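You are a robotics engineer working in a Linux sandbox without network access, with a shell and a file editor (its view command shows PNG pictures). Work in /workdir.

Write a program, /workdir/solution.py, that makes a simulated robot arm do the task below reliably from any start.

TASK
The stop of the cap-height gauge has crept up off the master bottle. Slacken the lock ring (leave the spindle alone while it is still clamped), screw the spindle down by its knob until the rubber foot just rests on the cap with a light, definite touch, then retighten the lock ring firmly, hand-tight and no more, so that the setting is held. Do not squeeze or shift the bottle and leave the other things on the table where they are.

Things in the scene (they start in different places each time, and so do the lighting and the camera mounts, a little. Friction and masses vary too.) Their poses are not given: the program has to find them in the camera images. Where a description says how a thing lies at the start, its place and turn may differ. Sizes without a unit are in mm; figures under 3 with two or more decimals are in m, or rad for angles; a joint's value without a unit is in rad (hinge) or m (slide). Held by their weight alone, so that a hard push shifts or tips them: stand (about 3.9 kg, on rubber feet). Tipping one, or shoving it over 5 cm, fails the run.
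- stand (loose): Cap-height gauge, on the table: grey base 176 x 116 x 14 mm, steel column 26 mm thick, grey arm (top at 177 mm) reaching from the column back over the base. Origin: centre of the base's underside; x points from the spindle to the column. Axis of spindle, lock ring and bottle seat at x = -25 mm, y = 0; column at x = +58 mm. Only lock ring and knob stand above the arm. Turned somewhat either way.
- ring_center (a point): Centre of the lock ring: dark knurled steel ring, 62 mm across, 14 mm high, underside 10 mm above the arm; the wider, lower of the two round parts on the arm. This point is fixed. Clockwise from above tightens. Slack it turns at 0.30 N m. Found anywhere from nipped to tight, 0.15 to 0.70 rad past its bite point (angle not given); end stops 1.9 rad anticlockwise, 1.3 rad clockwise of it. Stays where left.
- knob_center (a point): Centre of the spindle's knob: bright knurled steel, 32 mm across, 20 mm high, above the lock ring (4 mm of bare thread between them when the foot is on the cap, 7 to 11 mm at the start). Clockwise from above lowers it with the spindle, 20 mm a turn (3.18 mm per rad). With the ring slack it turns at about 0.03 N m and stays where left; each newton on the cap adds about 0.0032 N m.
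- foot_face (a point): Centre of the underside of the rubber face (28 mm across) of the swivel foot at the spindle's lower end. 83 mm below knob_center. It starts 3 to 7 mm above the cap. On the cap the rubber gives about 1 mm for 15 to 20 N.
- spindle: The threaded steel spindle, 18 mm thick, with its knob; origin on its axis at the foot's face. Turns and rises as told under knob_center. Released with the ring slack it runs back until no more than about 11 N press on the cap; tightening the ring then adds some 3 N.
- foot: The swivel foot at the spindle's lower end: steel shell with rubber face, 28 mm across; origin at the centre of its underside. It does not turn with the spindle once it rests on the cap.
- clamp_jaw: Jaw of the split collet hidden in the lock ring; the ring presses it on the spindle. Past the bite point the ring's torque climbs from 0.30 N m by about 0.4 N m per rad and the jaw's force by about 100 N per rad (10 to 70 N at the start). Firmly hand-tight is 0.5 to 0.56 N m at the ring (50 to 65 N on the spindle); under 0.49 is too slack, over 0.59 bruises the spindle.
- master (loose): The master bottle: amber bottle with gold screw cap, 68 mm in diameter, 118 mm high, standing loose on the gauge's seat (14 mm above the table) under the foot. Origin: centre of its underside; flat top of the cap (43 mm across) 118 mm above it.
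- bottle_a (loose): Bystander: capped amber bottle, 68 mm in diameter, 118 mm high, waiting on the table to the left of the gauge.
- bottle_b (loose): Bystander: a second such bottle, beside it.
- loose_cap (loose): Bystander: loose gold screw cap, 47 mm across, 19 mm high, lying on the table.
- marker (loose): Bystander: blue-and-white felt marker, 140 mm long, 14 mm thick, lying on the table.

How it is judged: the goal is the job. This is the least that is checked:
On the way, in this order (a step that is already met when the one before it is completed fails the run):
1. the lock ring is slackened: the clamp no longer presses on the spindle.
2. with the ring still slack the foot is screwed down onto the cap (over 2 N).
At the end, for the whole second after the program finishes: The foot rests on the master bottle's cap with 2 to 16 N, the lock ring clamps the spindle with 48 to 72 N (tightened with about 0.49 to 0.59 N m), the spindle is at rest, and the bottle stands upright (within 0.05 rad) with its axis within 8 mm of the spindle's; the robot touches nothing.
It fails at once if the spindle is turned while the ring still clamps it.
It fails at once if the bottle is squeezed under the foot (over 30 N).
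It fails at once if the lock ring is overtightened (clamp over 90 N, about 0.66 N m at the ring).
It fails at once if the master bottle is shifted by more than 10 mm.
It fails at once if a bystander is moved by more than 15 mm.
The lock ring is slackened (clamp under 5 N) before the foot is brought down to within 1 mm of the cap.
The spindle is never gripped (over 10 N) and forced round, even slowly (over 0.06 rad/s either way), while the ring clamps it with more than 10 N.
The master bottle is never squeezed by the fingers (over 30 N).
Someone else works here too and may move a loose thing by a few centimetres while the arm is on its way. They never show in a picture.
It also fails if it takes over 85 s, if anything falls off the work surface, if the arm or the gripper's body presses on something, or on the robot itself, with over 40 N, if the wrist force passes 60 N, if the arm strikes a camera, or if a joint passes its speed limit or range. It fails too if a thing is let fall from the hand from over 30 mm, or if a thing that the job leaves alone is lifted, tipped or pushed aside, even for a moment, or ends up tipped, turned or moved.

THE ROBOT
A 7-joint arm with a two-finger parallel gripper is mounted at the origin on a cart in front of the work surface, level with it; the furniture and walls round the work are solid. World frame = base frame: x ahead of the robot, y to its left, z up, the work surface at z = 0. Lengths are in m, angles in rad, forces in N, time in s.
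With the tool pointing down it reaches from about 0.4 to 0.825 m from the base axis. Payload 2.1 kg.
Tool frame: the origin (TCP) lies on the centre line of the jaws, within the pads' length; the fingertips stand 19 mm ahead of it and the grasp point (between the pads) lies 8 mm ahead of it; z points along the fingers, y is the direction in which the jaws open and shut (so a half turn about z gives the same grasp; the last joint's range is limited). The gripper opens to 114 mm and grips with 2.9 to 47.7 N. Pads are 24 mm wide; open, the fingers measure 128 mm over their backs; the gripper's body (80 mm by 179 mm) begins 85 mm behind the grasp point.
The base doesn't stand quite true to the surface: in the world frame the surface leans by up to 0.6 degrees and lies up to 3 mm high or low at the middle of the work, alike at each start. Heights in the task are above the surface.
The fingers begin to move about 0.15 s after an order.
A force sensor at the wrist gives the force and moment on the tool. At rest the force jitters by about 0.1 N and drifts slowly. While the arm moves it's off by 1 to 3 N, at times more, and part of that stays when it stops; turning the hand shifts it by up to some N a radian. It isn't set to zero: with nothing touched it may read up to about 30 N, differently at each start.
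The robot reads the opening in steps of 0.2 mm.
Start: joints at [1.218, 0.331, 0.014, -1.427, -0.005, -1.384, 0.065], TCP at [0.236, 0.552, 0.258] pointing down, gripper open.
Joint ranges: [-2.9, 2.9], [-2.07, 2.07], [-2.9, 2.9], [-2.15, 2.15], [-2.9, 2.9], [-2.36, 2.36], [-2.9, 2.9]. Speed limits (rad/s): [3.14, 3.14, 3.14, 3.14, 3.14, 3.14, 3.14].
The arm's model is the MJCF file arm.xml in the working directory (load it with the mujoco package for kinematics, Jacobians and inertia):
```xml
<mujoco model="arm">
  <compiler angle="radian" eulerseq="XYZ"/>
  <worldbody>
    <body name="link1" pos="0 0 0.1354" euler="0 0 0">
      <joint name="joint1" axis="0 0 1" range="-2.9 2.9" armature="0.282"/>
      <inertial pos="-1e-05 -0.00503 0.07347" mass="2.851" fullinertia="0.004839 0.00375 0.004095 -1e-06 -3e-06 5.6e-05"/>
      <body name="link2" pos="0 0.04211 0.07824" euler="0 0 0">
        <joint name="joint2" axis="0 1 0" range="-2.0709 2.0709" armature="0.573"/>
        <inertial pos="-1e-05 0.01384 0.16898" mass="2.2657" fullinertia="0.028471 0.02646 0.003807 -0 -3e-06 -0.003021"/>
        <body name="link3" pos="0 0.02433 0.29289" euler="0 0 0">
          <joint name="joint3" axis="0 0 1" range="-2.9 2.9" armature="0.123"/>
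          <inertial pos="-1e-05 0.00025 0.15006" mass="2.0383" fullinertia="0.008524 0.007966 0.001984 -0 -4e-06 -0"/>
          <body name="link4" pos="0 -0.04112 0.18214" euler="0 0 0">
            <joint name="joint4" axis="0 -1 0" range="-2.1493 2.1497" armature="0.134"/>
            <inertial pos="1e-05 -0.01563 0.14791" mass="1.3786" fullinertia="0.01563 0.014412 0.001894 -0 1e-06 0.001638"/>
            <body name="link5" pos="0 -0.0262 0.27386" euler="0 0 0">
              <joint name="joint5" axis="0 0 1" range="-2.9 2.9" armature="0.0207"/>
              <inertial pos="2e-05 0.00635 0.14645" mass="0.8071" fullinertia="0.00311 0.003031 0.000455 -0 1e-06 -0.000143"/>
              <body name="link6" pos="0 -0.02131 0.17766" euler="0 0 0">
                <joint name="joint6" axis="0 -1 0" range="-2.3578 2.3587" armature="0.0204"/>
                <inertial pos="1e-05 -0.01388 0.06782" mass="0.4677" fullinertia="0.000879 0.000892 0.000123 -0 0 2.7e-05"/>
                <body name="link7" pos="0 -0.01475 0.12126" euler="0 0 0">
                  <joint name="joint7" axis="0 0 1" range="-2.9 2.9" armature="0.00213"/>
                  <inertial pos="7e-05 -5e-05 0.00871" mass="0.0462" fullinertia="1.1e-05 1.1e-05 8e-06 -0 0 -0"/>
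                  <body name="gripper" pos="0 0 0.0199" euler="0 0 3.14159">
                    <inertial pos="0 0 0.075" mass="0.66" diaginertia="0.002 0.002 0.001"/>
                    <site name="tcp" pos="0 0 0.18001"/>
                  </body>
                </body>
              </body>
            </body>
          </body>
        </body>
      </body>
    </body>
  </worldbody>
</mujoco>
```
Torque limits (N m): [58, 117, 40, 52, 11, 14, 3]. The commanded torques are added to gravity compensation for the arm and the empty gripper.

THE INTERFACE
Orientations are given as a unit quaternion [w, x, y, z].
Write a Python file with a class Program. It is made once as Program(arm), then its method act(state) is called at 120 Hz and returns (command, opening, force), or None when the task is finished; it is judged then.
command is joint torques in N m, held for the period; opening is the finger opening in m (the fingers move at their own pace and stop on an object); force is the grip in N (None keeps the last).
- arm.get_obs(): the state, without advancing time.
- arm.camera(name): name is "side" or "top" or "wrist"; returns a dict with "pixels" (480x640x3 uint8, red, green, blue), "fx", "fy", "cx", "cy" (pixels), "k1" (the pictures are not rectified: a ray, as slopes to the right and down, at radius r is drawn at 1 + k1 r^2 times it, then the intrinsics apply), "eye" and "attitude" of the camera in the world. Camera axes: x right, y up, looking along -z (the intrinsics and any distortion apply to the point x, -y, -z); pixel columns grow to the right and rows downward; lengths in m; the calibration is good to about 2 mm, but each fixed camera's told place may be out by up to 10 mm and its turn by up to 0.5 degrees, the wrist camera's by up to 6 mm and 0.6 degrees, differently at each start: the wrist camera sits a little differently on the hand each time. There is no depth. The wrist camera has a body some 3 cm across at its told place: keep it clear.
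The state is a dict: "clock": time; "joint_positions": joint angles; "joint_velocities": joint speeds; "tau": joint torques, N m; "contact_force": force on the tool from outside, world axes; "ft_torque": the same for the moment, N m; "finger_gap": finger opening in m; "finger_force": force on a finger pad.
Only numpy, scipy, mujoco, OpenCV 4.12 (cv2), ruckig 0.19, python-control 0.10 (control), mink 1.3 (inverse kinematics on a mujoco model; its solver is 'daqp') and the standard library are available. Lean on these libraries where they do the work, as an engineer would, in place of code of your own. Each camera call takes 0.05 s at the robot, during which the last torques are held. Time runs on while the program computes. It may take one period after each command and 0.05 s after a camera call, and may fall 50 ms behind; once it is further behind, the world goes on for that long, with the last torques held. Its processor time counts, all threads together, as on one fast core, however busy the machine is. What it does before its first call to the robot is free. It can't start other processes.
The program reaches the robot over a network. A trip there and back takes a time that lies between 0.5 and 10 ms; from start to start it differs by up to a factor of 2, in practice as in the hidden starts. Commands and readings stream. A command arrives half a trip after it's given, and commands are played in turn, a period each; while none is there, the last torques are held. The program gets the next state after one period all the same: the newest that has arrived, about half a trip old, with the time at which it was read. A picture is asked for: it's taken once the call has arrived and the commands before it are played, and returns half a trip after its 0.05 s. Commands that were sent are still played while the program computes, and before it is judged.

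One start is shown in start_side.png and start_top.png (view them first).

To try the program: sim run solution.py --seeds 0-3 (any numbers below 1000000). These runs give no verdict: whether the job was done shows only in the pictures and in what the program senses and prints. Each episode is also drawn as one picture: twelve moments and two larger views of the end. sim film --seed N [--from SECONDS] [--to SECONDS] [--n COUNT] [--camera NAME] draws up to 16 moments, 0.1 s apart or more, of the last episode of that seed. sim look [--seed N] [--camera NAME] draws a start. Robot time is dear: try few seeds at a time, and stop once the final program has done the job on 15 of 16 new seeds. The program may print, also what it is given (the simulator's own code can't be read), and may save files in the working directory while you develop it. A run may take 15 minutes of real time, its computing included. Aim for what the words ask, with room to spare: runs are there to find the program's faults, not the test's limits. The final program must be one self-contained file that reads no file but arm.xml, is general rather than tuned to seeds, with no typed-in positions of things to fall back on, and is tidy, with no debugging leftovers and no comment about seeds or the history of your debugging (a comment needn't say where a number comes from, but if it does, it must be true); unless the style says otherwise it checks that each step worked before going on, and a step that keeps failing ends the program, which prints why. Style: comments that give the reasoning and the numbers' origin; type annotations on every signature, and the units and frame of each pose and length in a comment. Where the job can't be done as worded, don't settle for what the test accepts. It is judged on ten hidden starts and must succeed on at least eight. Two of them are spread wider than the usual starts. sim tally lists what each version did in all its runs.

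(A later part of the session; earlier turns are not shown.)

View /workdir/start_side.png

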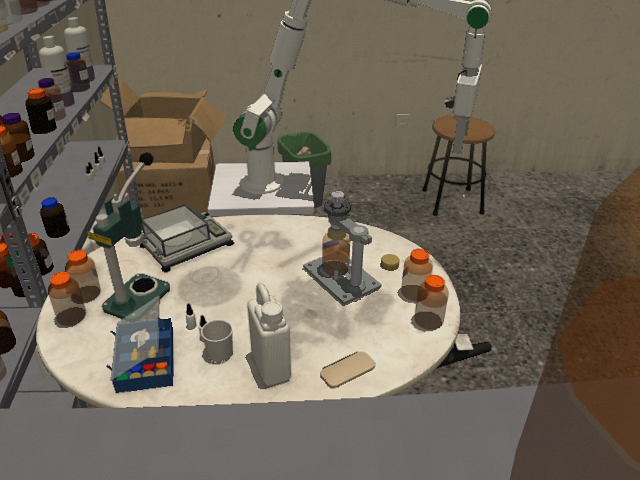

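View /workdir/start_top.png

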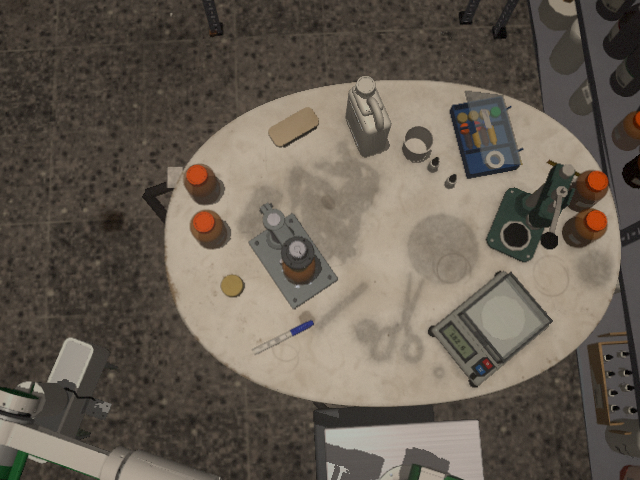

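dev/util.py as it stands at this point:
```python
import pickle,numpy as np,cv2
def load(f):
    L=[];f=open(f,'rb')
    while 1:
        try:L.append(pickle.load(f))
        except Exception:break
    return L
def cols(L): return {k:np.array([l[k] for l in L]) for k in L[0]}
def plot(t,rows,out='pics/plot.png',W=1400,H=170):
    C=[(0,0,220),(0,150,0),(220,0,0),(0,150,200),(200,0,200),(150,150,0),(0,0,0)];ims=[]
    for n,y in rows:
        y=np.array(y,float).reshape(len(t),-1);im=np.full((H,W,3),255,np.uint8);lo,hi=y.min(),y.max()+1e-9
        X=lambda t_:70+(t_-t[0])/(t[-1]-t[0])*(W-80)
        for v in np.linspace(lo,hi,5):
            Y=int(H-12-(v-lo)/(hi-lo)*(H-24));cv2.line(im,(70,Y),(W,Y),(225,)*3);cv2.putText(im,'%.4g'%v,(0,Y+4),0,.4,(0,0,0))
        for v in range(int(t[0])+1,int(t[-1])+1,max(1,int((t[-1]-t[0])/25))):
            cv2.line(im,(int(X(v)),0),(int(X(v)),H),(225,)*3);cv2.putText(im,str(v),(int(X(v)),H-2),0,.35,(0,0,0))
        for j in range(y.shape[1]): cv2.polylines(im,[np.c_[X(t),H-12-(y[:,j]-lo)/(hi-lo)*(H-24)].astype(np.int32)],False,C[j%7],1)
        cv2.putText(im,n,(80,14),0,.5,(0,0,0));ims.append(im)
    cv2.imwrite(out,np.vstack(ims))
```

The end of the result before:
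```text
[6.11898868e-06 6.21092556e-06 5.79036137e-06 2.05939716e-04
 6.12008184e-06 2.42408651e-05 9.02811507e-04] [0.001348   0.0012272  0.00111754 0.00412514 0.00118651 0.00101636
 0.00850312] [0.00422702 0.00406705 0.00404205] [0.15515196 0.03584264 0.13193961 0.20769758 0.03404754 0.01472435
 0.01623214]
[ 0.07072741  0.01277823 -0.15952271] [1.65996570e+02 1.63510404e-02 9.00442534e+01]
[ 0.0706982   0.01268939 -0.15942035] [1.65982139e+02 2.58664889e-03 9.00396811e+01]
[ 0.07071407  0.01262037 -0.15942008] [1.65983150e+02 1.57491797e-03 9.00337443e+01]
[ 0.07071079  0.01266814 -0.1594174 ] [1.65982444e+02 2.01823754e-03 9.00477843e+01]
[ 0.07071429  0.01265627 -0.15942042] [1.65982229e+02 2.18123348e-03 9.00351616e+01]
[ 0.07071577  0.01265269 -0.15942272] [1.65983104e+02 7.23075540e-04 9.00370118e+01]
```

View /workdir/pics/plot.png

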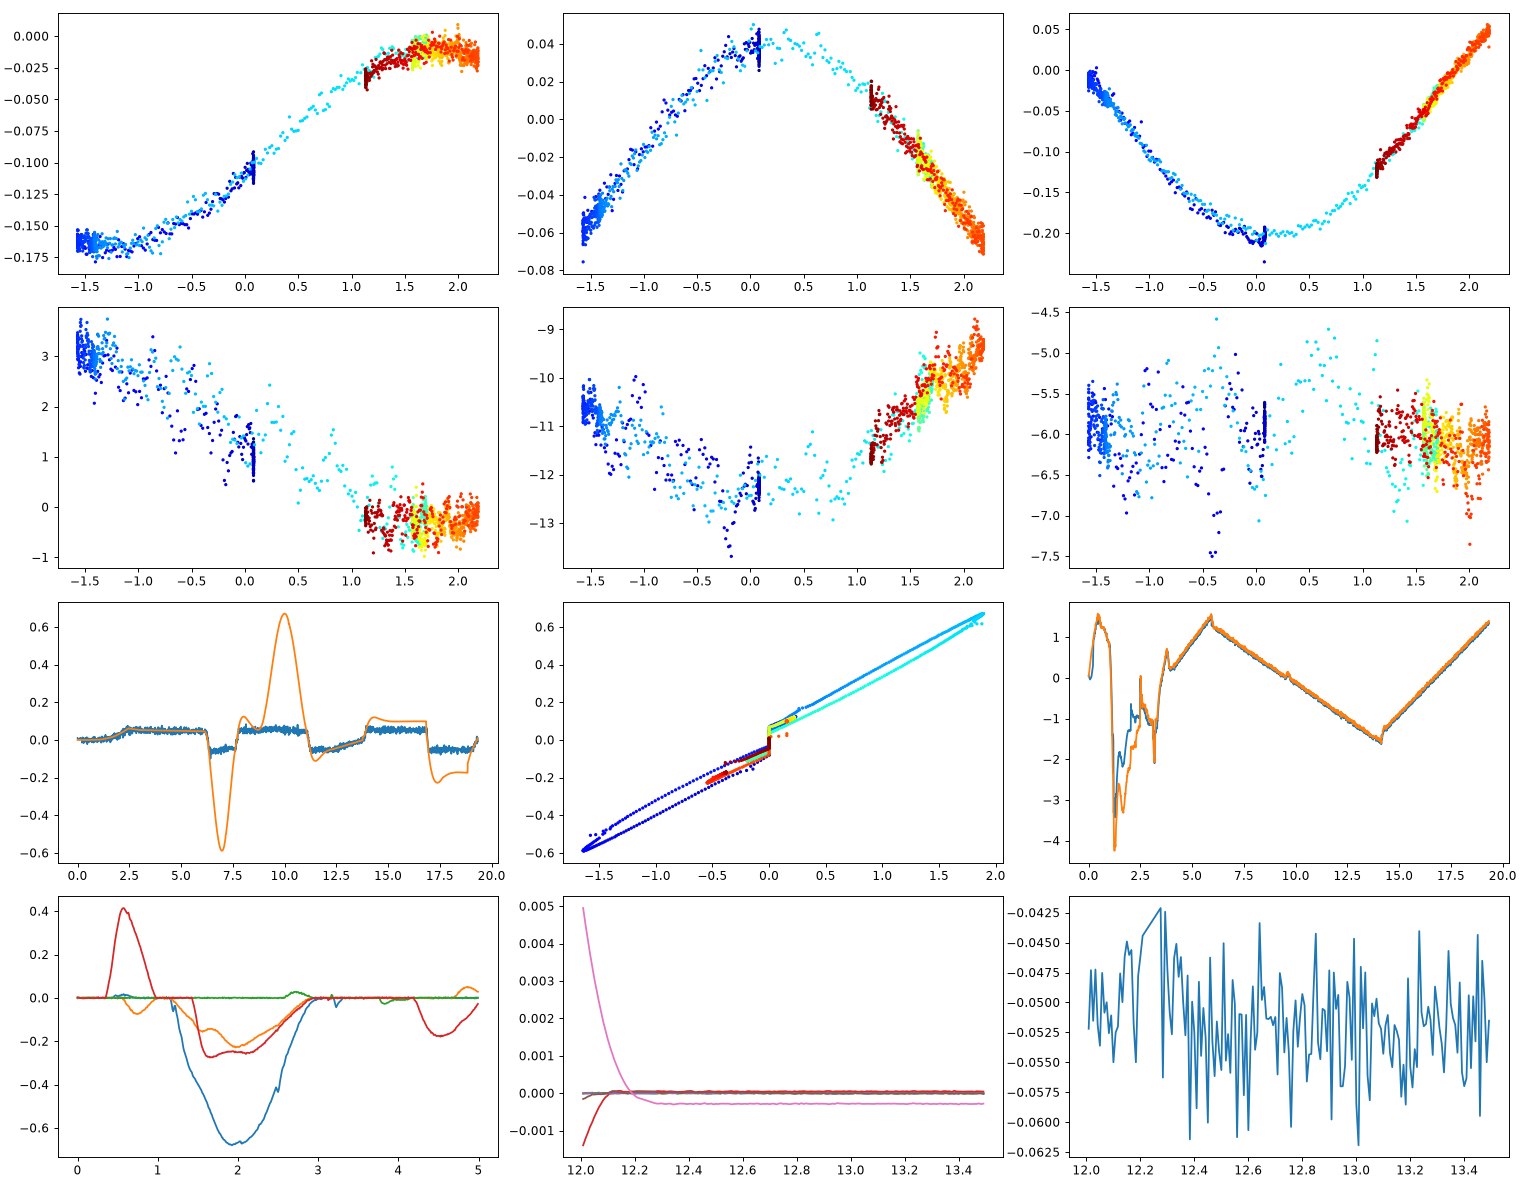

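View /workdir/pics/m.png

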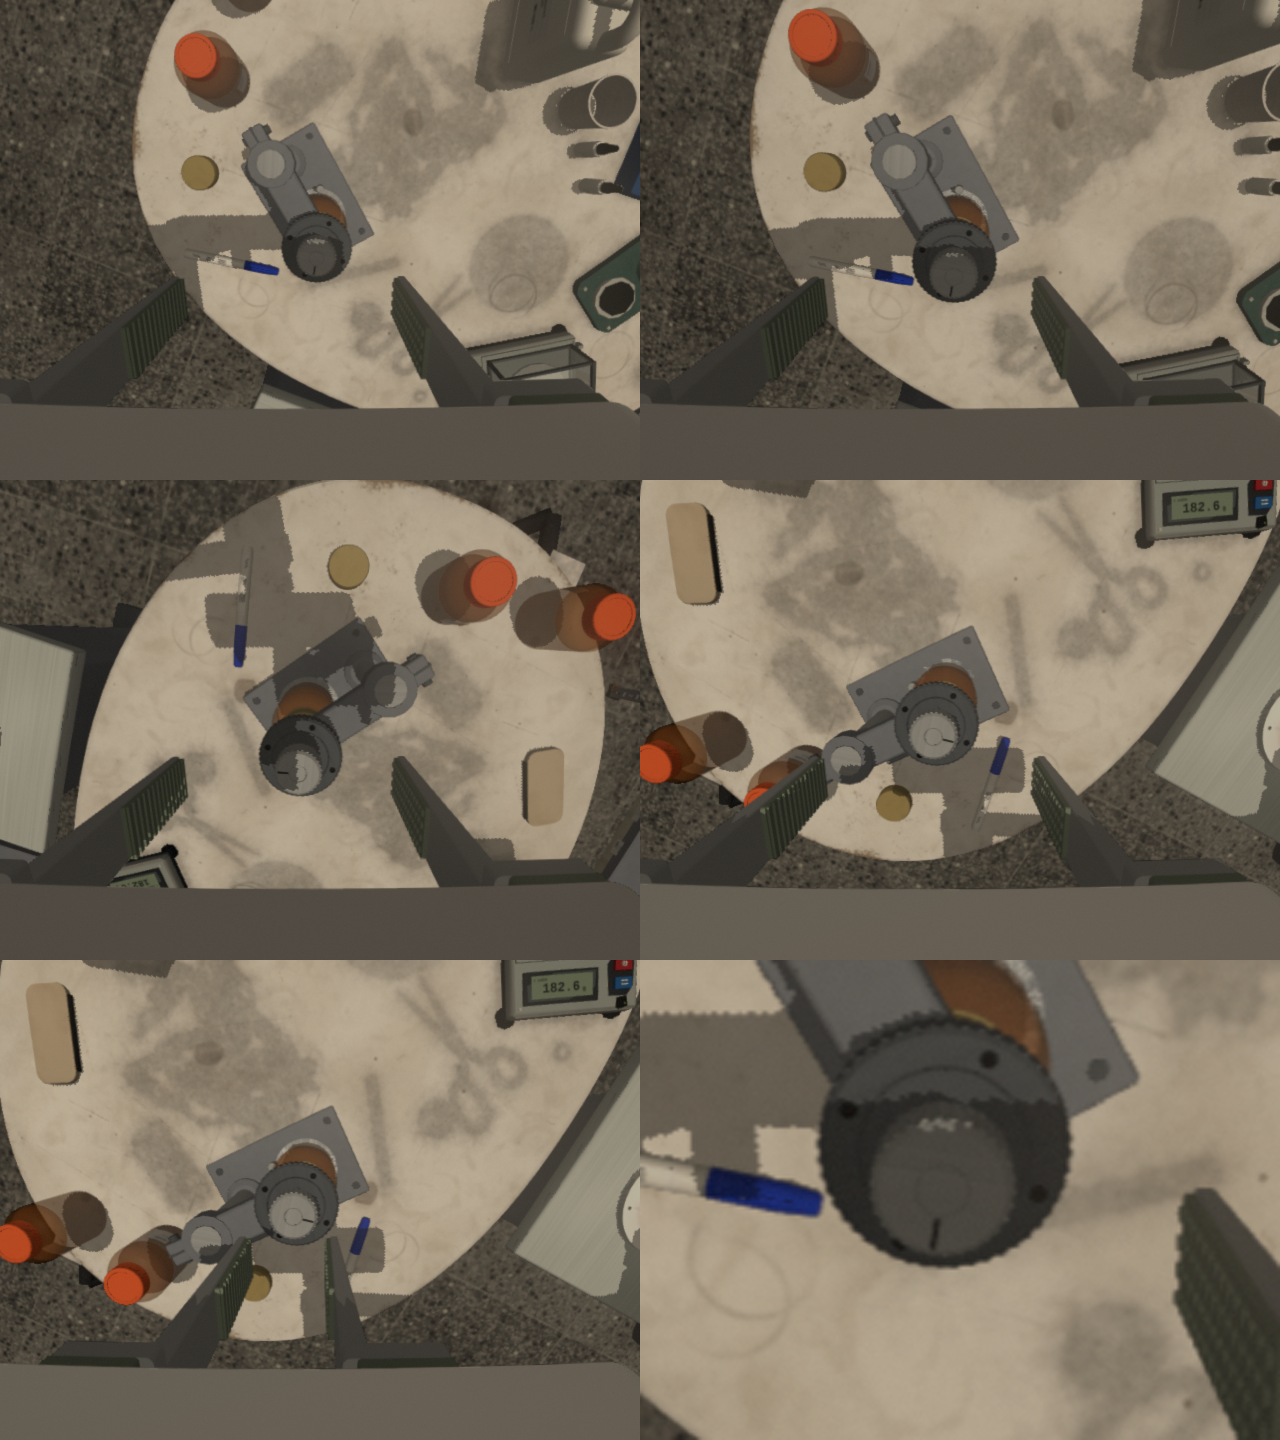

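```bash
cd /workdir && python - <<'E'
import sys;sys.path.insert(0,'dev')
from util import *
D=cols(load('dev/log.pkl'));t=D['clock'];v=D['joint_velocities']
from scipy.signal import savgol_filter
a=savgol_filter(v,15,2,deriv=1,delta=1/120,axis=0);r=D['cmd']-np.einsum('nij,nj->ni',D['M'],a)
for j in range(7):
    k=np.abs(v[:,j])>.008
    A=np.c_[np.sign(v[k,j]),v[k,j],np.ones(k.sum())];x=np.linalg.lstsq(A,r[k,j],rcond=None)[0];print(j+1,k.sum(),x.round(3),(A@x-r[k,j]).std().round(3),np.abs(v[:,j]).max().round(2))
E
for s in $(seq 5 24); do f=$(sim look --seed $s --camera top | cut -d' ' -f2); mv $f dev/top_$s.png; done; for s in 1 2 3 4; do cp pics/look_$s.png dev/top_$s.png; done; ls dev
python -c "
import mink,inspect;print(inspect.signature(mink.solve_ik));print(inspect.signature(mink.FrameTask.__init__));print([x for x in dir(mink) if 'Task' in x])"
```

```text
1 259 [ 1.382  1.048 -0.069] 0.283 0.68
2 296 [ 3.899  2.271 -0.24 ] 0.327 0.23
3 121 [ 0.856  0.925 -0.013] 0.12 0.03
4 370 [ 2.24   0.989 -0.03 ] 0.133 0.41
5 54 [ 0.231  1.138 -0.004] 0.028 0.03
6 356 [ 0.244  0.892 -0.01 ] 0.031 0.37
7 1315 [0.048 0.323 0.   ] 0.012 1.89
ex.pkl
explore.py
log.pkl
top_1.png
top_10.png
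top_11.png
top_12.png
top_13.png
top_14.png
top_15.png
top_16.png
top_17.png
top_18.png
top_19.png
top_2.png
top_20.png
top_21.png
top_22.png
top_23.png
top_24.png
top_3.png
top_4.png
top_5.png
top_6.png
top_7.png
top_8.png
top_9.png
util.py
(configuration: mink.configuration.Configuration, tasks: Sequence[mink.tasks.task.BaseTask], dt: float, solver: str, damping: float = 1e-12, safety_break: bool = False, limits: Optional[Sequence[mink.limits.limit.Limit]] = None, constraints: Optional[Sequence[mink.tasks.task.Task]] = None, **kwargs) -> numpy.ndarray
(self, frame_name: 'str | int', frame_type: 'str', position_cost: 'npt.ArrayLike', orientation_cost: 'npt.ArrayLike', gain: 'float' = 1.0, lm_damping: 'float' = 0.0)
['AxisAlignTask', 'ComTask', 'DampingTask', 'DofFreezingTask', 'EqualityConstraintTask', 'FrameTask', 'KineticEnergyRegularizationTask', 'LookAtTask', 'PostureTask', 'RelativeFrameTask', 'Task', 'TaskDefinitionError']
```

```bash
cd /workdir && cat > solution.py <<'E'
"""Reset the stop of the cap-height gauge on its master bottle.

1. Find the lock ring roughly with the top camera, then finely with the wrist
   camera from several turns of the hand. That sweep also calibrates the camera's
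   mounting error and the wrist sensor's offset, which both change with the turn.
2. Feel for the top of the ring, as the table's height is known only to some mm.
3. Slacken the ring, screw the knob down until its torque shows a light load on
   the cap, and tighten the ring to a measured torque.

Units are m, rad, N, N m and s. Positions, forces and moments are in the world
frame unless a comment says otherwise. The tool always points down, so a "pose"
is [x, y, z, yaw] of the TCP; yaw is anticlockwise from above, from world x to
tool x. Steps that take time are generators that yield once per control period.
"""

from collections.abc import Callable, Generator
from typing import Any

import cv2
import mink
import mujoco
import numpy as np
import ruckig
from scipy.optimize import least_squares
from scipy.spatial.transform import Rotation

Array = np.ndarray
Step = Generator[None, None, Any]

DT = 1 / 120  # s, control period

# The gauge, from the task's description. Lengths in m, heights above the table.
RING_RADIUS = 0.031
RING_BOTTOM = 0.187  # arm's top at 177 mm, plus 10 mm
RING_TOP = 0.201
KNOB_RADIUS = 0.016
KNOB_TOP = 0.230  # at the start, give or take 2 mm
BOTTLE_RADIUS = 0.034
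BOTTLE_MIDDLE = 0.073  # seat at 14 mm, plus half of 118 mm
MAX_FOOT_GAP = 0.007
LEAD = 0.020 / (2 * np.pi)  # m per rad, and so also N m at the knob per N on the cap
RING_SLACK_TORQUE = 0.30  # N m
RING_TORQUE_SLOPE = 0.4  # N m per rad past the bite point

# Aims.
SLACKEN_TURN = 1.15  # rad: bite is at most 0.70 away, the end stop at least 2.05
TIGHT_TORQUE = 0.535  # N m: inside hand-tight (0.50 to 0.56), far from 0.49 and 0.59
TOUCH_LOAD = 6.0  # N on the cap: tightening adds 3, giving the middle of 2 to 16

# The hand.
TIP_AHEAD = 0.019  # m from the TCP to the fingertips, along tool z
FULL_OPENING = 0.114  # m
HOVER_Z = KNOB_TOP + TIP_AHEAD + 0.027  # m, TCP; tips clear the knob by 20 mm at worst
RING_GRIP = 35.0  # N: carries 0.6 N m on the ring with a friction coefficient of 0.3
KNOB_GRIP = 9.0  # N: carries 0.06 N m on the knob with a friction coefficient of 0.21

# Joint servo. The gains are modest, because stiff ones make the arm oscillate.
# Friction is rounded from a fit of commanded torque to joint speed in free motion.
STIFFNESS = np.array([300, 400, 100, 150, 16, 18, 2.2])  # N m / rad
DAMPING = np.array([16, 24, 6, 8, 0.6, 0.7, 0.06])  # N m s / rad
DRY_FRICTION = np.array([1.35, 3.7, 0.85, 2.2, 0.23, 0.24, 0.05])  # N m
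VISCOUS_FRICTION = np.array([1.0, 2.0, 0.9, 1.0, 0.9, 0.9, 0.3])  # N m s / rad


class TaskError(Exception):
    """A step failed and going on would be unsafe."""


def heading(yaw: float) -> Array:
    """2x2 rotation of the table's plane by yaw (rad)."""
    return np.array([[np.cos(yaw), -np.sin(yaw)], [np.sin(yaw), np.cos(yaw)]])


def harmonics(yaw: Array | float) -> Array:
    """Basis of the wrist sensor's offset, a sinusoid of the hand's yaw (rad)."""
    return np.stack([np.ones_like(yaw), np.cos(yaw), np.sin(yaw)], axis=-1)


class View:
    """One picture with its calibration, and the searches for the ring in it."""

    def __init__(self, shot: dict[str, Any]) -> None:
        self.pixels = shot["pixels"]
        self.eye = np.asarray(shot["eye"])  # m, world
        self.matrix = np.array([[shot["fx"], 0, shot["cx"]], [0, shot["fy"], shot["cy"]], [0, 0, 1]])
        self.distortion = np.array([shot["k1"], 0, 0, 0])
        attitude = Rotation.from_quat(shot["attitude"], scalar_first=True).as_matrix()
        self.from_world = np.diag([1.0, -1, -1]) @ attitude.T  # to OpenCV's camera axes
        # The brightest channel parts dark steel from amber glass, and the logarithm
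        # makes an edge as strong in shadow as in light.
        red, green, blue = cv2.split(self.pixels)
        self.shade = np.log(cv2.max(cv2.max(red, green), blue).astype(np.float32) + 10)

    def project(self, points: Array) -> Array:
        """Pixel column and row of points (m, world; any leading shape)."""
        local = (points.reshape(-1, 3) - self.eye) @ self.from_world.T
        pixels, _ = cv2.projectPoints(local, np.zeros(3), np.zeros(3), self.matrix, self.distortion)
        return pixels.reshape(*points.shape[:-1], 2).astype(np.float32)

    def search(self, low: Array, high: Array, cell: float) -> tuple[Array, float]:
        """Likeliest spindle place and its score, on a grid over a box (m, world xy).

        Each cue is redrawn in plan at its own height, where it is a circle of known
        size about the spindle: dark ring, brighter knob, amber bottle beneath.
        """
        size = tuple(int(n) for n in (high - low) / cell)
        reach = int(BOTTLE_RADIUS / cell) + 2
        dy, dx = np.mgrid[-reach:reach + 1, -reach:reach + 1] * cell
        distance, bearing = np.hypot(dx, dy), np.arctan2(dy, dx)

        def plan(image: Array, height: float) -> Array:
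            grid = np.column_stack([[cell, 0, 0], [0, cell, 0], np.append(low, height) - self.eye])
            maps = cv2.initUndistortRectifyMap(self.matrix, self.distortion,
                                               np.linalg.inv(self.from_world @ grid),
                                               np.eye(3), size, cv2.CV_32FC1)
            return cv2.remap(image, *maps, cv2.INTER_LINEAR, borderMode=cv2.BORDER_REPLICATE)

        def rim(radius: float, height: float, outward: float) -> Array:
            """Edges along a circle; the expected sign of contrast counts half as much,
            since a shadow can reverse it."""
            shade = cv2.GaussianBlur(plan(self.shade, height), (0, 0), 0.8)
            gy, gx = np.gradient(shade)
            scale = np.sqrt(gx**2 + gy**2 + 0.02**2)  # under 2 % a cell is noise
            gx, gy = gx / scale, gy / scale
            band = np.exp(-0.5 * ((distance - radius) / (0.7 * cell))**2)
            band /= band.sum()
            terms = [(gx**2 - gy**2, np.cos(2 * bearing)), (2 * gx * gy, np.sin(2 * bearing)),
                     (gx, outward / 2 * np.cos(bearing)), (gy, outward / 2 * np.sin(bearing))]
            return sum(cv2.filter2D(field, -1, band * weight) for field, weight in terms)

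        def share(mask: Array, radius: float, height: float) -> Array:
            disc = distance < radius
            return cv2.filter2D(plan(mask, height), cv2.CV_32F, disc / disc.sum() / 255)

        amber = cv2.inRange(cv2.cvtColor(self.pixels, cv2.COLOR_RGB2HSV), (3, 115, 25), (22, 255, 255))
        # The ring hides most of the bottle, so a fifth of it in sight earns full marks.
        score = (rim(RING_RADIUS, RING_TOP, 1) + 0.6 * rim(KNOB_RADIUS, KNOB_TOP, -1)
                 + 2 * np.minimum(share(amber, BOTTLE_RADIUS, BOTTLE_MIDDLE), 0.2)
                 - 2 * share(amber, RING_RADIUS, RING_TOP))
        _, best, _, place = cv2.minMaxLoc(score)
        return low + cell * np.array(place), best

    def fit_ring(self, centre: Array) -> tuple[Array, float]:
        """Refine the ring's centre (m, world xy) on its outline.

        Also returns the share of the outline that has an edge within 0.8 mm.
        """
        angles = np.linspace(0, 2 * np.pi, 90, endpoint=False)
        normals = np.column_stack([np.cos(angles), np.sin(angles)])
        offsets = np.linspace(-0.005, 0.005, 41)  # m, outward from the outline
        design = np.column_stack([normals, np.ones(len(angles))])
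        radius = RING_RADIUS  # left free, to absorb the error in the camera's height
        for window in (0.003, 0.0015):  # m, how far from the outline edges are expected
            outline = centre + radius * normals
            # Where the ring's side faces the camera, the lower rim is the outline.
            facing = np.sum((self.eye[:2] - outline) * normals, axis=1) > 0
            points = np.empty((len(angles), len(offsets), 3))
            points[..., :2] = outline[:, None] + offsets[:, None] * normals[:, None]
            points[..., 2] = np.where(facing, RING_BOTTOM, RING_TOP)[:, None]
            profiles = cv2.remap(self.shade, self.project(points), None, cv2.INTER_LINEAR)
            slope = np.gradient(cv2.GaussianBlur(profiles, (7, 1), 1.5), axis=1)
            strength = np.maximum(slope, -0.4 * slope)  # dark inside is the likelier
            edges = offsets[np.argmax(strength * np.exp(-0.5 * (offsets / window)**2), axis=1)]
            fit = least_squares(lambda x: design @ x - edges * 1e3, np.zeros(3),
                                jac=lambda x: design.copy(), loss="cauchy", f_scale=0.5)  # in mm
            centre, radius = centre + fit.x[:2] / 1e3, radius + fit.x[2] / 1e3
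        if abs(radius - RING_RADIUS) > 0.003:
            return centre, 0.0
        return centre, float(np.mean(np.abs(fit.fun) < 0.8))


class Robot:
    """Joint servo, wrist sensor and the basic motions of the downward tool."""

    def __init__(self) -> None:
        self.model = mujoco.MjModel.from_xml_path("arm.xml")
        self.data = mujoco.MjData(self.model)
        self.reference = mink.Configuration(self.model)
        self.tool_task = mink.FrameTask("tcp", "site", position_cost=1.0, orientation_cost=0.5)
        self.limits = [mink.ConfigurationLimit(self.model)]
        # With joint 3 held the arm has no spare freedom, and yaw is joint 7's alone.
        self.held_joint = mink.DofFreezingTask(self.model, [2])
        self.state: dict[str, Any] = {}
        self.pose = np.zeros(4)  # measured
        self.target = np.zeros(4)  # commanded
        self.speed = np.zeros(7)  # rad/s, of the joint reference
        self.effort = np.zeros(7)  # N m, running estimate of dry friction and load
        self.holding = False  # True while the fingers are shut on the gauge
        self.opening = FULL_OPENING  # m
        self.grip_force = KNOB_GRIP  # N
        self.reading = np.zeros(6)  # raw wrist force and moment
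        self.offset = np.zeros((3, 6))  # the sensor's offset, as weights of harmonics()

    def sense(self, state: dict[str, Any]) -> None:
        """Take in a new state; the first one also sets the reference."""
        first, self.state = not self.state, state
        joints = np.asarray(state["joint_positions"])
        self.data.qpos[:] = joints
        mujoco.mj_forward(self.model, self.data)
        axes = self.data.site("tcp").xmat.reshape(3, 3)
        # Pointing down, yaw is near joint 1 less joint 7: that settles whole turns.
        yaw = np.unwrap([joints[0] - joints[6], np.arctan2(axes[1, 0], axes[0, 0])])[1]
        self.pose = np.append(self.data.site("tcp").xpos, yaw)
        self.reading = np.concatenate([state["contact_force"], state["ft_torque"]])
        if first:
            self.reference.update(joints)
            self.target = self.pose.copy()
            self.advance_reference()

    def wrench(self) -> Array:
        """Force (N) and moment (N m) on the tool from outside, world axes."""
        return self.reading - harmonics(self.pose[3]) @ self.offset

    def advance_reference(self) -> Array:
        """Bring the joint reference to the target pose; return its speed (rad/s)."""
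        down = mink.SO3.from_z_radians(self.target[3]) @ mink.SO3.from_x_radians(np.pi)
        self.tool_task.set_target(mink.SE3.from_rotation_and_translation(down, self.target[:3]))
        speed = mink.solve_ik(self.reference, [self.tool_task], DT, "daqp", damping=1e-8,
                              limits=self.limits, constraints=[self.held_joint])
        self.reference.integrate_inplace(speed, DT)
        return speed

    def torques(self) -> Array:
        """Joint torques (N m) that follow the target: PD, inertia and friction."""
        speed = self.advance_reference()
        inertial = np.zeros(7)
        mujoco.mj_mulM(self.model, self.data, inertial, np.clip((speed - self.speed) / DT, -5, 5))
        self.speed = speed
        error = self.reference.q - self.state["joint_positions"]

        # The estimate swings to the dry friction within 0.3 mrad of commanded travel,
        # and integrates what error is left. A dead band stops it hunting.
        swing = np.minimum(np.abs(speed) * DT / 3e-4, 0.3)
        integrate = np.abs(error) > 6e-4
        bound = 1.5 * DRY_FRICTION
        if self.holding:
            # The gauge now fixes the hand's place, and some 10 N sideways would tip it:
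            # the arm stays a soft spring, and only joint 7 winds up against its load.
            integrate = np.append(np.zeros(6), abs(speed[6]) > 0.01)
            swing[6], bound[6] = 0.0, 0.9
        self.effort += swing * (DRY_FRICTION * np.sign(speed) - self.effort)
        self.effort = np.clip(self.effort + integrate * 5.0 * STIFFNESS * error * DT, -bound, bound)
        return (inertial + self.effort + VISCOUS_FRICTION * speed + STIFFNESS * error
                + DAMPING * (speed - self.state["joint_velocities"]))

    def relax(self) -> None:
        """Stop turning at once, and drop the torque wound up in joint 7."""
        self.target[3] += self.reference.q[6] - self.state["joint_positions"][6]
        self.advance_reference()
        self.effort[:] = 0

    def wait(self, duration: float) -> Step:
        """Hold the target for a while (s); return the mean wrench meanwhile."""
        wrenches = []
        for _ in range(round(duration / DT)):
            yield
            wrenches.append(self.wrench())
        return np.mean(wrenches, axis=0)

    def tare(self) -> Step:
        """Zero the wrist sensor. The hand must be at rest and touch nothing."""
        self.offset[0] += yield from self.wait(0.4)

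    def move(self, goal: Array, speed: float = 0.3, until: Callable[[], bool] | None = None) -> Step:
        """Move straight to a pose at up to speed (m/s); True if until() cut it short."""
        planner, now, out = ruckig.Ruckig(4, DT), ruckig.InputParameter(4), ruckig.OutputParameter(4)
        now.current_position, now.target_position = list(self.target), list(goal)
        now.max_velocity = [speed] * 3 + [1.6]  # half of joint 7's speed limit
        now.max_acceleration = [0.5] * 3 + [4.0]
        now.max_jerk = [3.0] * 3 + [25.0]
        now.synchronization = ruckig.Synchronization.Phase
        result = ruckig.Result.Working
        while result == ruckig.Result.Working:
            result = planner.update(now, out)
            out.pass_to_input(now)
            self.target = np.array(out.new_position)
            yield
            if until is not None and until():
                self.effort[:] = 0
                return True
        return False

    def pressed(self, limit: float) -> Callable[[], bool]:
        """A test for an upward push over limit (N) that lasts three periods."""
        recent = [0.0, 0.0]

        def test() -> bool:
            recent.append(self.wrench()[2])
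            return min(recent[-3:]) > limit

        return test

    def open_to(self, opening: float) -> Step:
        """Set the empty fingers, or let go, to an opening (m)."""
        self.opening = opening
        for _ in range(round(2.5 / DT)):
            yield
            if abs(self.state["finger_gap"] - opening) < 0.0015:
                self.holding = False
                return
        raise TaskError("the fingers did not reach their opening")

    def grip(self, width: float, force: float) -> Step:
        """Shut the fingers; True if they hold something of the given width (m).

        They shut gently first, so the hand is centred before the full force (N) acts.
        """
        self.holding, self.opening, self.grip_force = True, 0.0, 5.0
        self.relax()
        for _ in range(round(2.0 / DT)):
            yield
            if self.state["finger_gap"] < width + 0.002:
                break
        yield from self.wait(0.3)
        self.grip_force = force
        yield from self.wait(0.5)
        return abs(self.state["finger_gap"] - width) < 0.003 and self.state["finger_force"] > force / 2


class Program:
    """The job, step by step."""

    def __init__(self, arm: Any) -> None:
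        cv2.setNumThreads(1)
        self.arm = arm
        self.robot = Robot()
        self.axis = np.zeros(2)  # m, world xy of the spindle
        self.ring_top = RING_TOP  # m, world z; replaced by the height that is felt
        self.sight_error = np.zeros(2)  # m, wrist camera's error, in axes that yaw with the hand
        self.steps = self.run()

    def act(self, state: dict[str, Any]) -> tuple[Array, float, float] | None:
        """One control period: joint torques (N m), opening (m) and grip (N)."""
        self.robot.sense(state)
        try:
            next(self.steps)
        except StopIteration:
            return None
        return self.robot.torques(), self.robot.opening, self.robot.grip_force

    def run(self) -> Step:
        """Do the job, or say why not; either way end clear of the gauge."""
        try:
            yield from self.find_gauge()
            yield from self.survey()
            yield from self.feel_ring_top()
            yield from self.slacken_ring()
            yield from self.lower_foot()
            yield from self.tighten_ring()
        except TaskError as error:
            print(f"Stopped: {error}.")
            self.robot.relax()
            self.robot.opening = FULL_OPENING
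            yield from self.robot.wait(1.0)
            self.robot.holding = False
        yield from self.rise()
        yield from self.robot.wait(0.3)

    # Finding the gauge

    def over_axis(self, z: float, turn: float) -> Array:
        """Pose on the spindle's axis at world z (m), turn (rad) from joint 7's middle."""
        return np.array([*self.axis, z, np.arctan2(self.axis[1], self.axis[0]) + turn])

    def rise(self, z: float = HOVER_Z) -> Step:
        """Go straight up to world z (m)."""
        goal = self.robot.target.copy()
        goal[2] = z
        yield from self.robot.move(goal, 0.12)

    def find_gauge(self) -> Step:
        """Find the spindle with the top camera and bring the hand over it."""
        for _ in range(3):
            view = View(self.arm.camera("top"))
            # The box (m, world xy) covers the table within the arm's reach.
            self.axis, score = view.search(np.array([0.28, -0.45]), np.array([0.83, 0.50]), 0.002)
            yield
            if score > 1.0:
                travel_z = HOVER_Z + 0.03
                yield from self.rise(travel_z)
                yield from self.robot.move(self.over_axis(travel_z, 0.0))
                return
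        raise TaskError("the top camera does not show the gauge")

    def sight(self) -> Step:
        """The spindle's place (m, world xy) from one wrist picture, taken at rest.

        The search reaches 10 cm each way, as someone may have moved the gauge.
        """
        for _ in range(3):
            yield from self.robot.wait(0.25)
            view = View(self.arm.camera("wrist"))
            rough, _ = view.search(self.axis - 0.1, self.axis + 0.1, 0.00125)
            centre, support = view.fit_ring(rough)
            yield
            if support > 0.55:
                return centre - heading(self.robot.pose[3]) @ self.sight_error
            # Another turn of the hand moves the fingers and their shadows aside.
            yield from self.robot.move(self.robot.target + [0, 0, 0, 0.3])
        raise TaskError("the wrist camera does not show the lock ring")

    def survey(self) -> Step:
        """Look from three sides, and calibrate camera and wrist sensor on the way.

        The camera's error turns with the hand while the spindle stays put, so least
        squares tells the two apart.
        """
        robot = self.robot
        yaws, readings = [], []

        def record() -> bool:
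            yaws.append(robot.pose[3])
            readings.append(robot.reading)
            return False

        for side in (1, -1, 1):
            self.axis = yield from self.sight()
            rows, places = [], []
            for turn in (1.7 * side, 0.0, -1.7 * side):
                yield from robot.move(self.over_axis(HOVER_Z, turn), until=record if places else None)
                places.append((yield from self.sight()))
                rows.append(np.hstack([np.eye(2), heading(robot.pose[3])]))
            design, seen = np.vstack(rows), np.concatenate(places)
            solution = np.linalg.lstsq(design, seen, rcond=None)[0]
            misfit = np.abs(design @ solution - seen).max()
            if misfit < 0.001:
                self.axis, self.sight_error = solution[:2], solution[2:]
                robot.offset = np.linalg.lstsq(harmonics(np.array(yaws)), readings, rcond=None)[0]
                print(f"Spindle at {self.axis.round(4)} m; the views agree to {misfit * 1e3:.1f} mm.")
                return
        raise TaskError("the wrist pictures keep disagreeing about the spindle's place")

    def descend(self, z: float, turn: float, opening: float) -> Step:
        """Check the spindle's place, then lower the fingers round it; False if blocked.

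        z (m) is the TCP's world height, turn (rad) as in over_axis, opening in m.
        """
        robot = self.robot
        robot.opening = FULL_OPENING  # so that the fingers do not hide the ring
        yield from self.rise()
        for _ in range(3):
            yield from robot.move(self.over_axis(HOVER_Z, turn))
            seen = yield from self.sight()
            if np.linalg.norm(seen - self.axis) < 0.0015:
                break
            print(f"The gauge has moved by {np.linalg.norm(seen - self.axis) * 1e3:.0f} mm.")
            self.axis = seen
        else:
            raise TaskError("the gauge does not stay in one place")
        yield from robot.open_to(opening)
        yield from robot.tare()
        # 5 N is beyond the sensor's error of 1 to 3 N in motion.
        if (yield from robot.move(self.over_axis(z, turn), 0.05, robot.pressed(5.0))):
            print("The fingers met something on the way down.")
            return False
        yield from robot.wait(0.2)
        yield from robot.tare()
        return True

    def feel_ring_top(self) -> Step:
        """Touch the ring's top with the fingertips, 7 mm clear of the knob each side."""
        robot = self.robot
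        expected = RING_TOP + TIP_AHEAD  # m, world z of the TCP at the touch
        doubt = 0.009  # m: 3 mm of table height, 3 mm of lean and 3 mm to spare
        for _ in range(3):
            if not (yield from self.descend(expected + doubt, -0.6, 2 * (KNOB_RADIUS + 0.007))):
                continue
            if (yield from robot.move(self.over_axis(expected - doubt, -0.6), 0.007, robot.pressed(3.0))):
                self.ring_top = robot.pose[2] - TIP_AHEAD
                print(f"Top of the ring felt at {self.ring_top:.4f} m.")
                return
        raise TaskError("the top of the lock ring was not felt where it should be")

    # Working the gauge

    def take(self, name: str, radius: float, tip_height: float, turn: float, force: float) -> Step:
        """Grip a round part (radius in m) with the tips tip_height (m) above the ring's top."""
        for _ in range(3):
            z = self.ring_top + tip_height + TIP_AHEAD
            if (yield from self.descend(z, turn, 2 * (radius + 0.012))):
                if (yield from self.robot.grip(2 * radius, force)):
                    return
                print(f"The fingers missed the {name}.")
                yield from self.robot.open_to(FULL_OPENING)
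        raise TaskError(f"the {name} could not be gripped")

    def take_ring(self, turn: float) -> Step:
        """Grip the ring over its whole height, with the tips 7 mm above the gauge's arm."""
        yield from self.take("lock ring", RING_RADIUS, -0.017, turn, RING_GRIP)

    def let_go(self) -> Step:
        """Unload the wrist first, so that the hand does not flick as the fingers open."""
        self.robot.relax()
        yield from self.robot.wait(0.2)
        yield from self.robot.open_to(self.robot.state["finger_gap"] + 0.02)

    def slacken_ring(self) -> Step:
        """Turn the ring anticlockwise, and check that its torque has levelled out."""
        robot = self.robot
        yield from self.take_ring(-0.6)
        start, turns, torques = robot.pose[3], [], []
        while robot.pose[3] - start < SLACKEN_TURN:
            robot.target[3] += 0.4 * DT
            yield
            turns.append(robot.pose[3] - start)
            torques.append(-robot.wrench()[5])
            if robot.target[3] - robot.pose[3] > 0.25:  # the servo is then past 1 N m
                raise TaskError("the lock ring will not turn")
        yield from self.let_go()
        last = np.array(turns) > SLACKEN_TURN - 0.3
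        slope = np.polyfit(np.array(turns)[last], np.array(torques)[last], 1)[0]
        level = np.mean(np.array(torques)[last])
        if slope < -RING_TORQUE_SLOPE / 2 or abs(level - RING_SLACK_TORQUE) > 0.06:
            raise TaskError(f"the lock ring is not slack ({level:.2f} N m, {slope:.2f} N m per rad)")
        print(f"Ring slackened from {max(torques):.2f} to {level:.3f} N m.")

    def lower_foot(self) -> Step:
        """Screw the knob down until the cap bears TOUCH_LOAD.

        The hand drives the spindle down both by its torque and by any axial push. The
        sum, as a force, less its value while the foot is in the air, is the cap's load.
        """
        robot = self.robot
        # The tips follow the knob down and end at least 3 mm above the ring.
        yield from self.take("knob", KNOB_RADIUS, MAX_FOOT_GAP + 0.004, 1.3, KNOB_GRIP)
        start, start_z = robot.pose[3], robot.target[2]
        drives, free = [], []  # N, the driving force: all along, and in the air
        load = turn = 0.0
        while load < TOUCH_LOAD:
            robot.target[3] -= 0.3 * DT
            robot.target[2] = start_z - LEAD * (start - robot.target[3])
            yield
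            turn, wrench = start - robot.pose[3], robot.wrench()
            drives.append(wrench[5] / LEAD + wrench[2])
            drive = np.mean(drives[-12:])  # over 0.1 s, which leaves about 0.5 N of noise
            if 0.15 < turn < 0.75:  # the least gap, 3 mm, takes 0.94 rad
                free.append(drives[-1])
            elif turn >= 0.75:
                load = drive - np.mean(free)
            if drive * LEAD > 0.09:  # three times the free torque
                raise TaskError("the spindle is too stiff to turn")
            if (start - robot.target[3]) * LEAD > MAX_FOOT_GAP + 0.002:
                raise TaskError("the foot did not meet the cap")
        yield from self.let_go()
        print(f"Foot lowered by {turn * LEAD * 1e3:.1f} mm; about {load:.0f} N on the cap.")

    def tighten_ring(self) -> Step:
        """Turn the ring clockwise until it takes TIGHT_TORQUE."""
        robot = self.robot
        yield from self.take_ring(0.8)
        start, torques, torque = robot.pose[3], [], 0.0
        while torque < TIGHT_TORQUE:
            # Slow for the last stretch, so that the filter's lag costs under 0.005 N m.
            robot.target[3] -= np.interp(torque, [0.42, 0.50], [0.4, 0.15]) * DT
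            yield
            torques.append(robot.wrench()[5])
            torque = np.mean(torques[-10:])
            # The bite is at most SLACKEN_TURN - 0.15 away, and 0.8 past it is too tight.
            if start - robot.target[3] > SLACKEN_TURN + 0.65:
                raise TaskError(f"the lock ring did not tighten ({torque:.2f} N m)")
        turn = start - robot.pose[3]
        yield from self.let_go()
        print(f"Ring tightened by {turn:.2f} rad to {torque:.3f} N m.")
E
cat > dev/tv.py <<'E'
import sys,time;sys.path[:0]=['dev','.']
from util import *
import solution as S
_,pics=pickle.load(open('dev/ex.pkl','rb'));top=pics[2];cv2.setNumThreads(1)
mm=cv2.minMaxLoc
def spy(s):
    global sec
    r=mm(s);s=s.copy();cv2.circle(s,r[3],10,-9,-1);sec=s.max();return r
cv2.minMaxLoc=spy
T=[]
for s in range(1,25):
    im=cv2.imread(f'dev/top_{s}.png');t=time.process_time();v=S.View(dict(top,pixels=im[...,::-1].copy()));p,sc=v.search(np.array([.28,-.45]),np.array([.83,.5]),.002)
    print(s,p.round(3),round(sc,2),round(float(sec),2),round(time.process_time()-t,3));u=v.project(np.array([[*p,.23]]))[0]
    c=cv2.resize(cv2.getRectSubPix(im,(100,100),tuple(map(float,u))),(200,200));cv2.circle(c,(100,100),2,(0,255,0),-1);T.append(c)
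cv2.imwrite('pics/m.png',np.vstack([np.hstack(T[i:i+6]) for i in range(0,24,6)]))
for c in pics[3:]:
    t=time.process_time();v=S.View(c);p,sc=v.search(c['p'][:2]-.1,c['p'][:2]+.1,.00125);print(p,sc,sec,v.fit_ring(p),time.process_time()-t)
E
python dev/tv.py
```

View /workdir/pics/m.png

```text
1 [0.45  0.202] 2.44 1.38 0.115
2 [0.538 0.164] 2.3 0.99 0.11
3 [0.432 0.11 ] 2.45 1.29 0.109
4 [0.484 0.228] 2.31 1.45 0.11
5 [0.428 0.164] 2.18 1.24 0.111
6 [0.484 0.068] 2.39 1.38 0.109
7 [0.482 0.092] 2.22 1.54 0.11
8 [0.432 0.102] 2.32 1.14 0.109
9 [0.548 0.12 ] 2.18 1.21 0.109
10 [0.516 0.022] 2.15 1.37 0.113
11 [0.4   0.014] 2.41 1.05 0.111
12 [0.53 0.26] 2.34 1.45 0.11
13 [0.582 0.214] 2.44 1.33 0.114
14 [0.466 0.148] 2.44 1.1 0.103
15 [0.502 0.09 ] 2.18 1.4 0.104
16 [0.582 0.128] 2.19 1.5 0.1
17 [0.512 0.084] 2.43 1.45 0.099
18 [0.466 0.166] 2.15 1.2 0.1
19 [0.412 0.112] 2.14 1.39 0.101
20 [0.464 0.06 ] 2.44 1.05 0.103
21 [0.502 0.086] 2.11 1.26 0.101
22 [ 0.458 -0.034] 2.25 1.23 0.1
23 [0.542 0.102] 2.41 1.08 0.105
24 [0.528 0.032] 2.12 1.41 0.099
[0.45473294 0.19476958] 2.417609453201294 0.65426517 (array([0.45426755, 0.19467515]), 0.9555555555555556) 0.03445304999999976
[0.45623523 0.19549931] 2.495908260345459 0.5882497 (array([0.4545825, 0.194672 ]), 0.9666666666666667) 0.02907619199999978
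[0.45516703 0.18732409] 2.2338929176330566 0.85174346 (array([0.45566617, 0.18649078]), 0.9888888888888889) 0.0309398449999998
[0.46199874 0.19533788] 2.3959972858428955 0.6245731 (array([0.4621619 , 0.19636489]), 0.9666666666666667) 0.030552836000000028
[0.46197558 0.1953324 ] 2.433637857437134 0.6071902 (array([0.46214342, 0.19632255]), 0.9888888888888889) 0.030421388000000604
```

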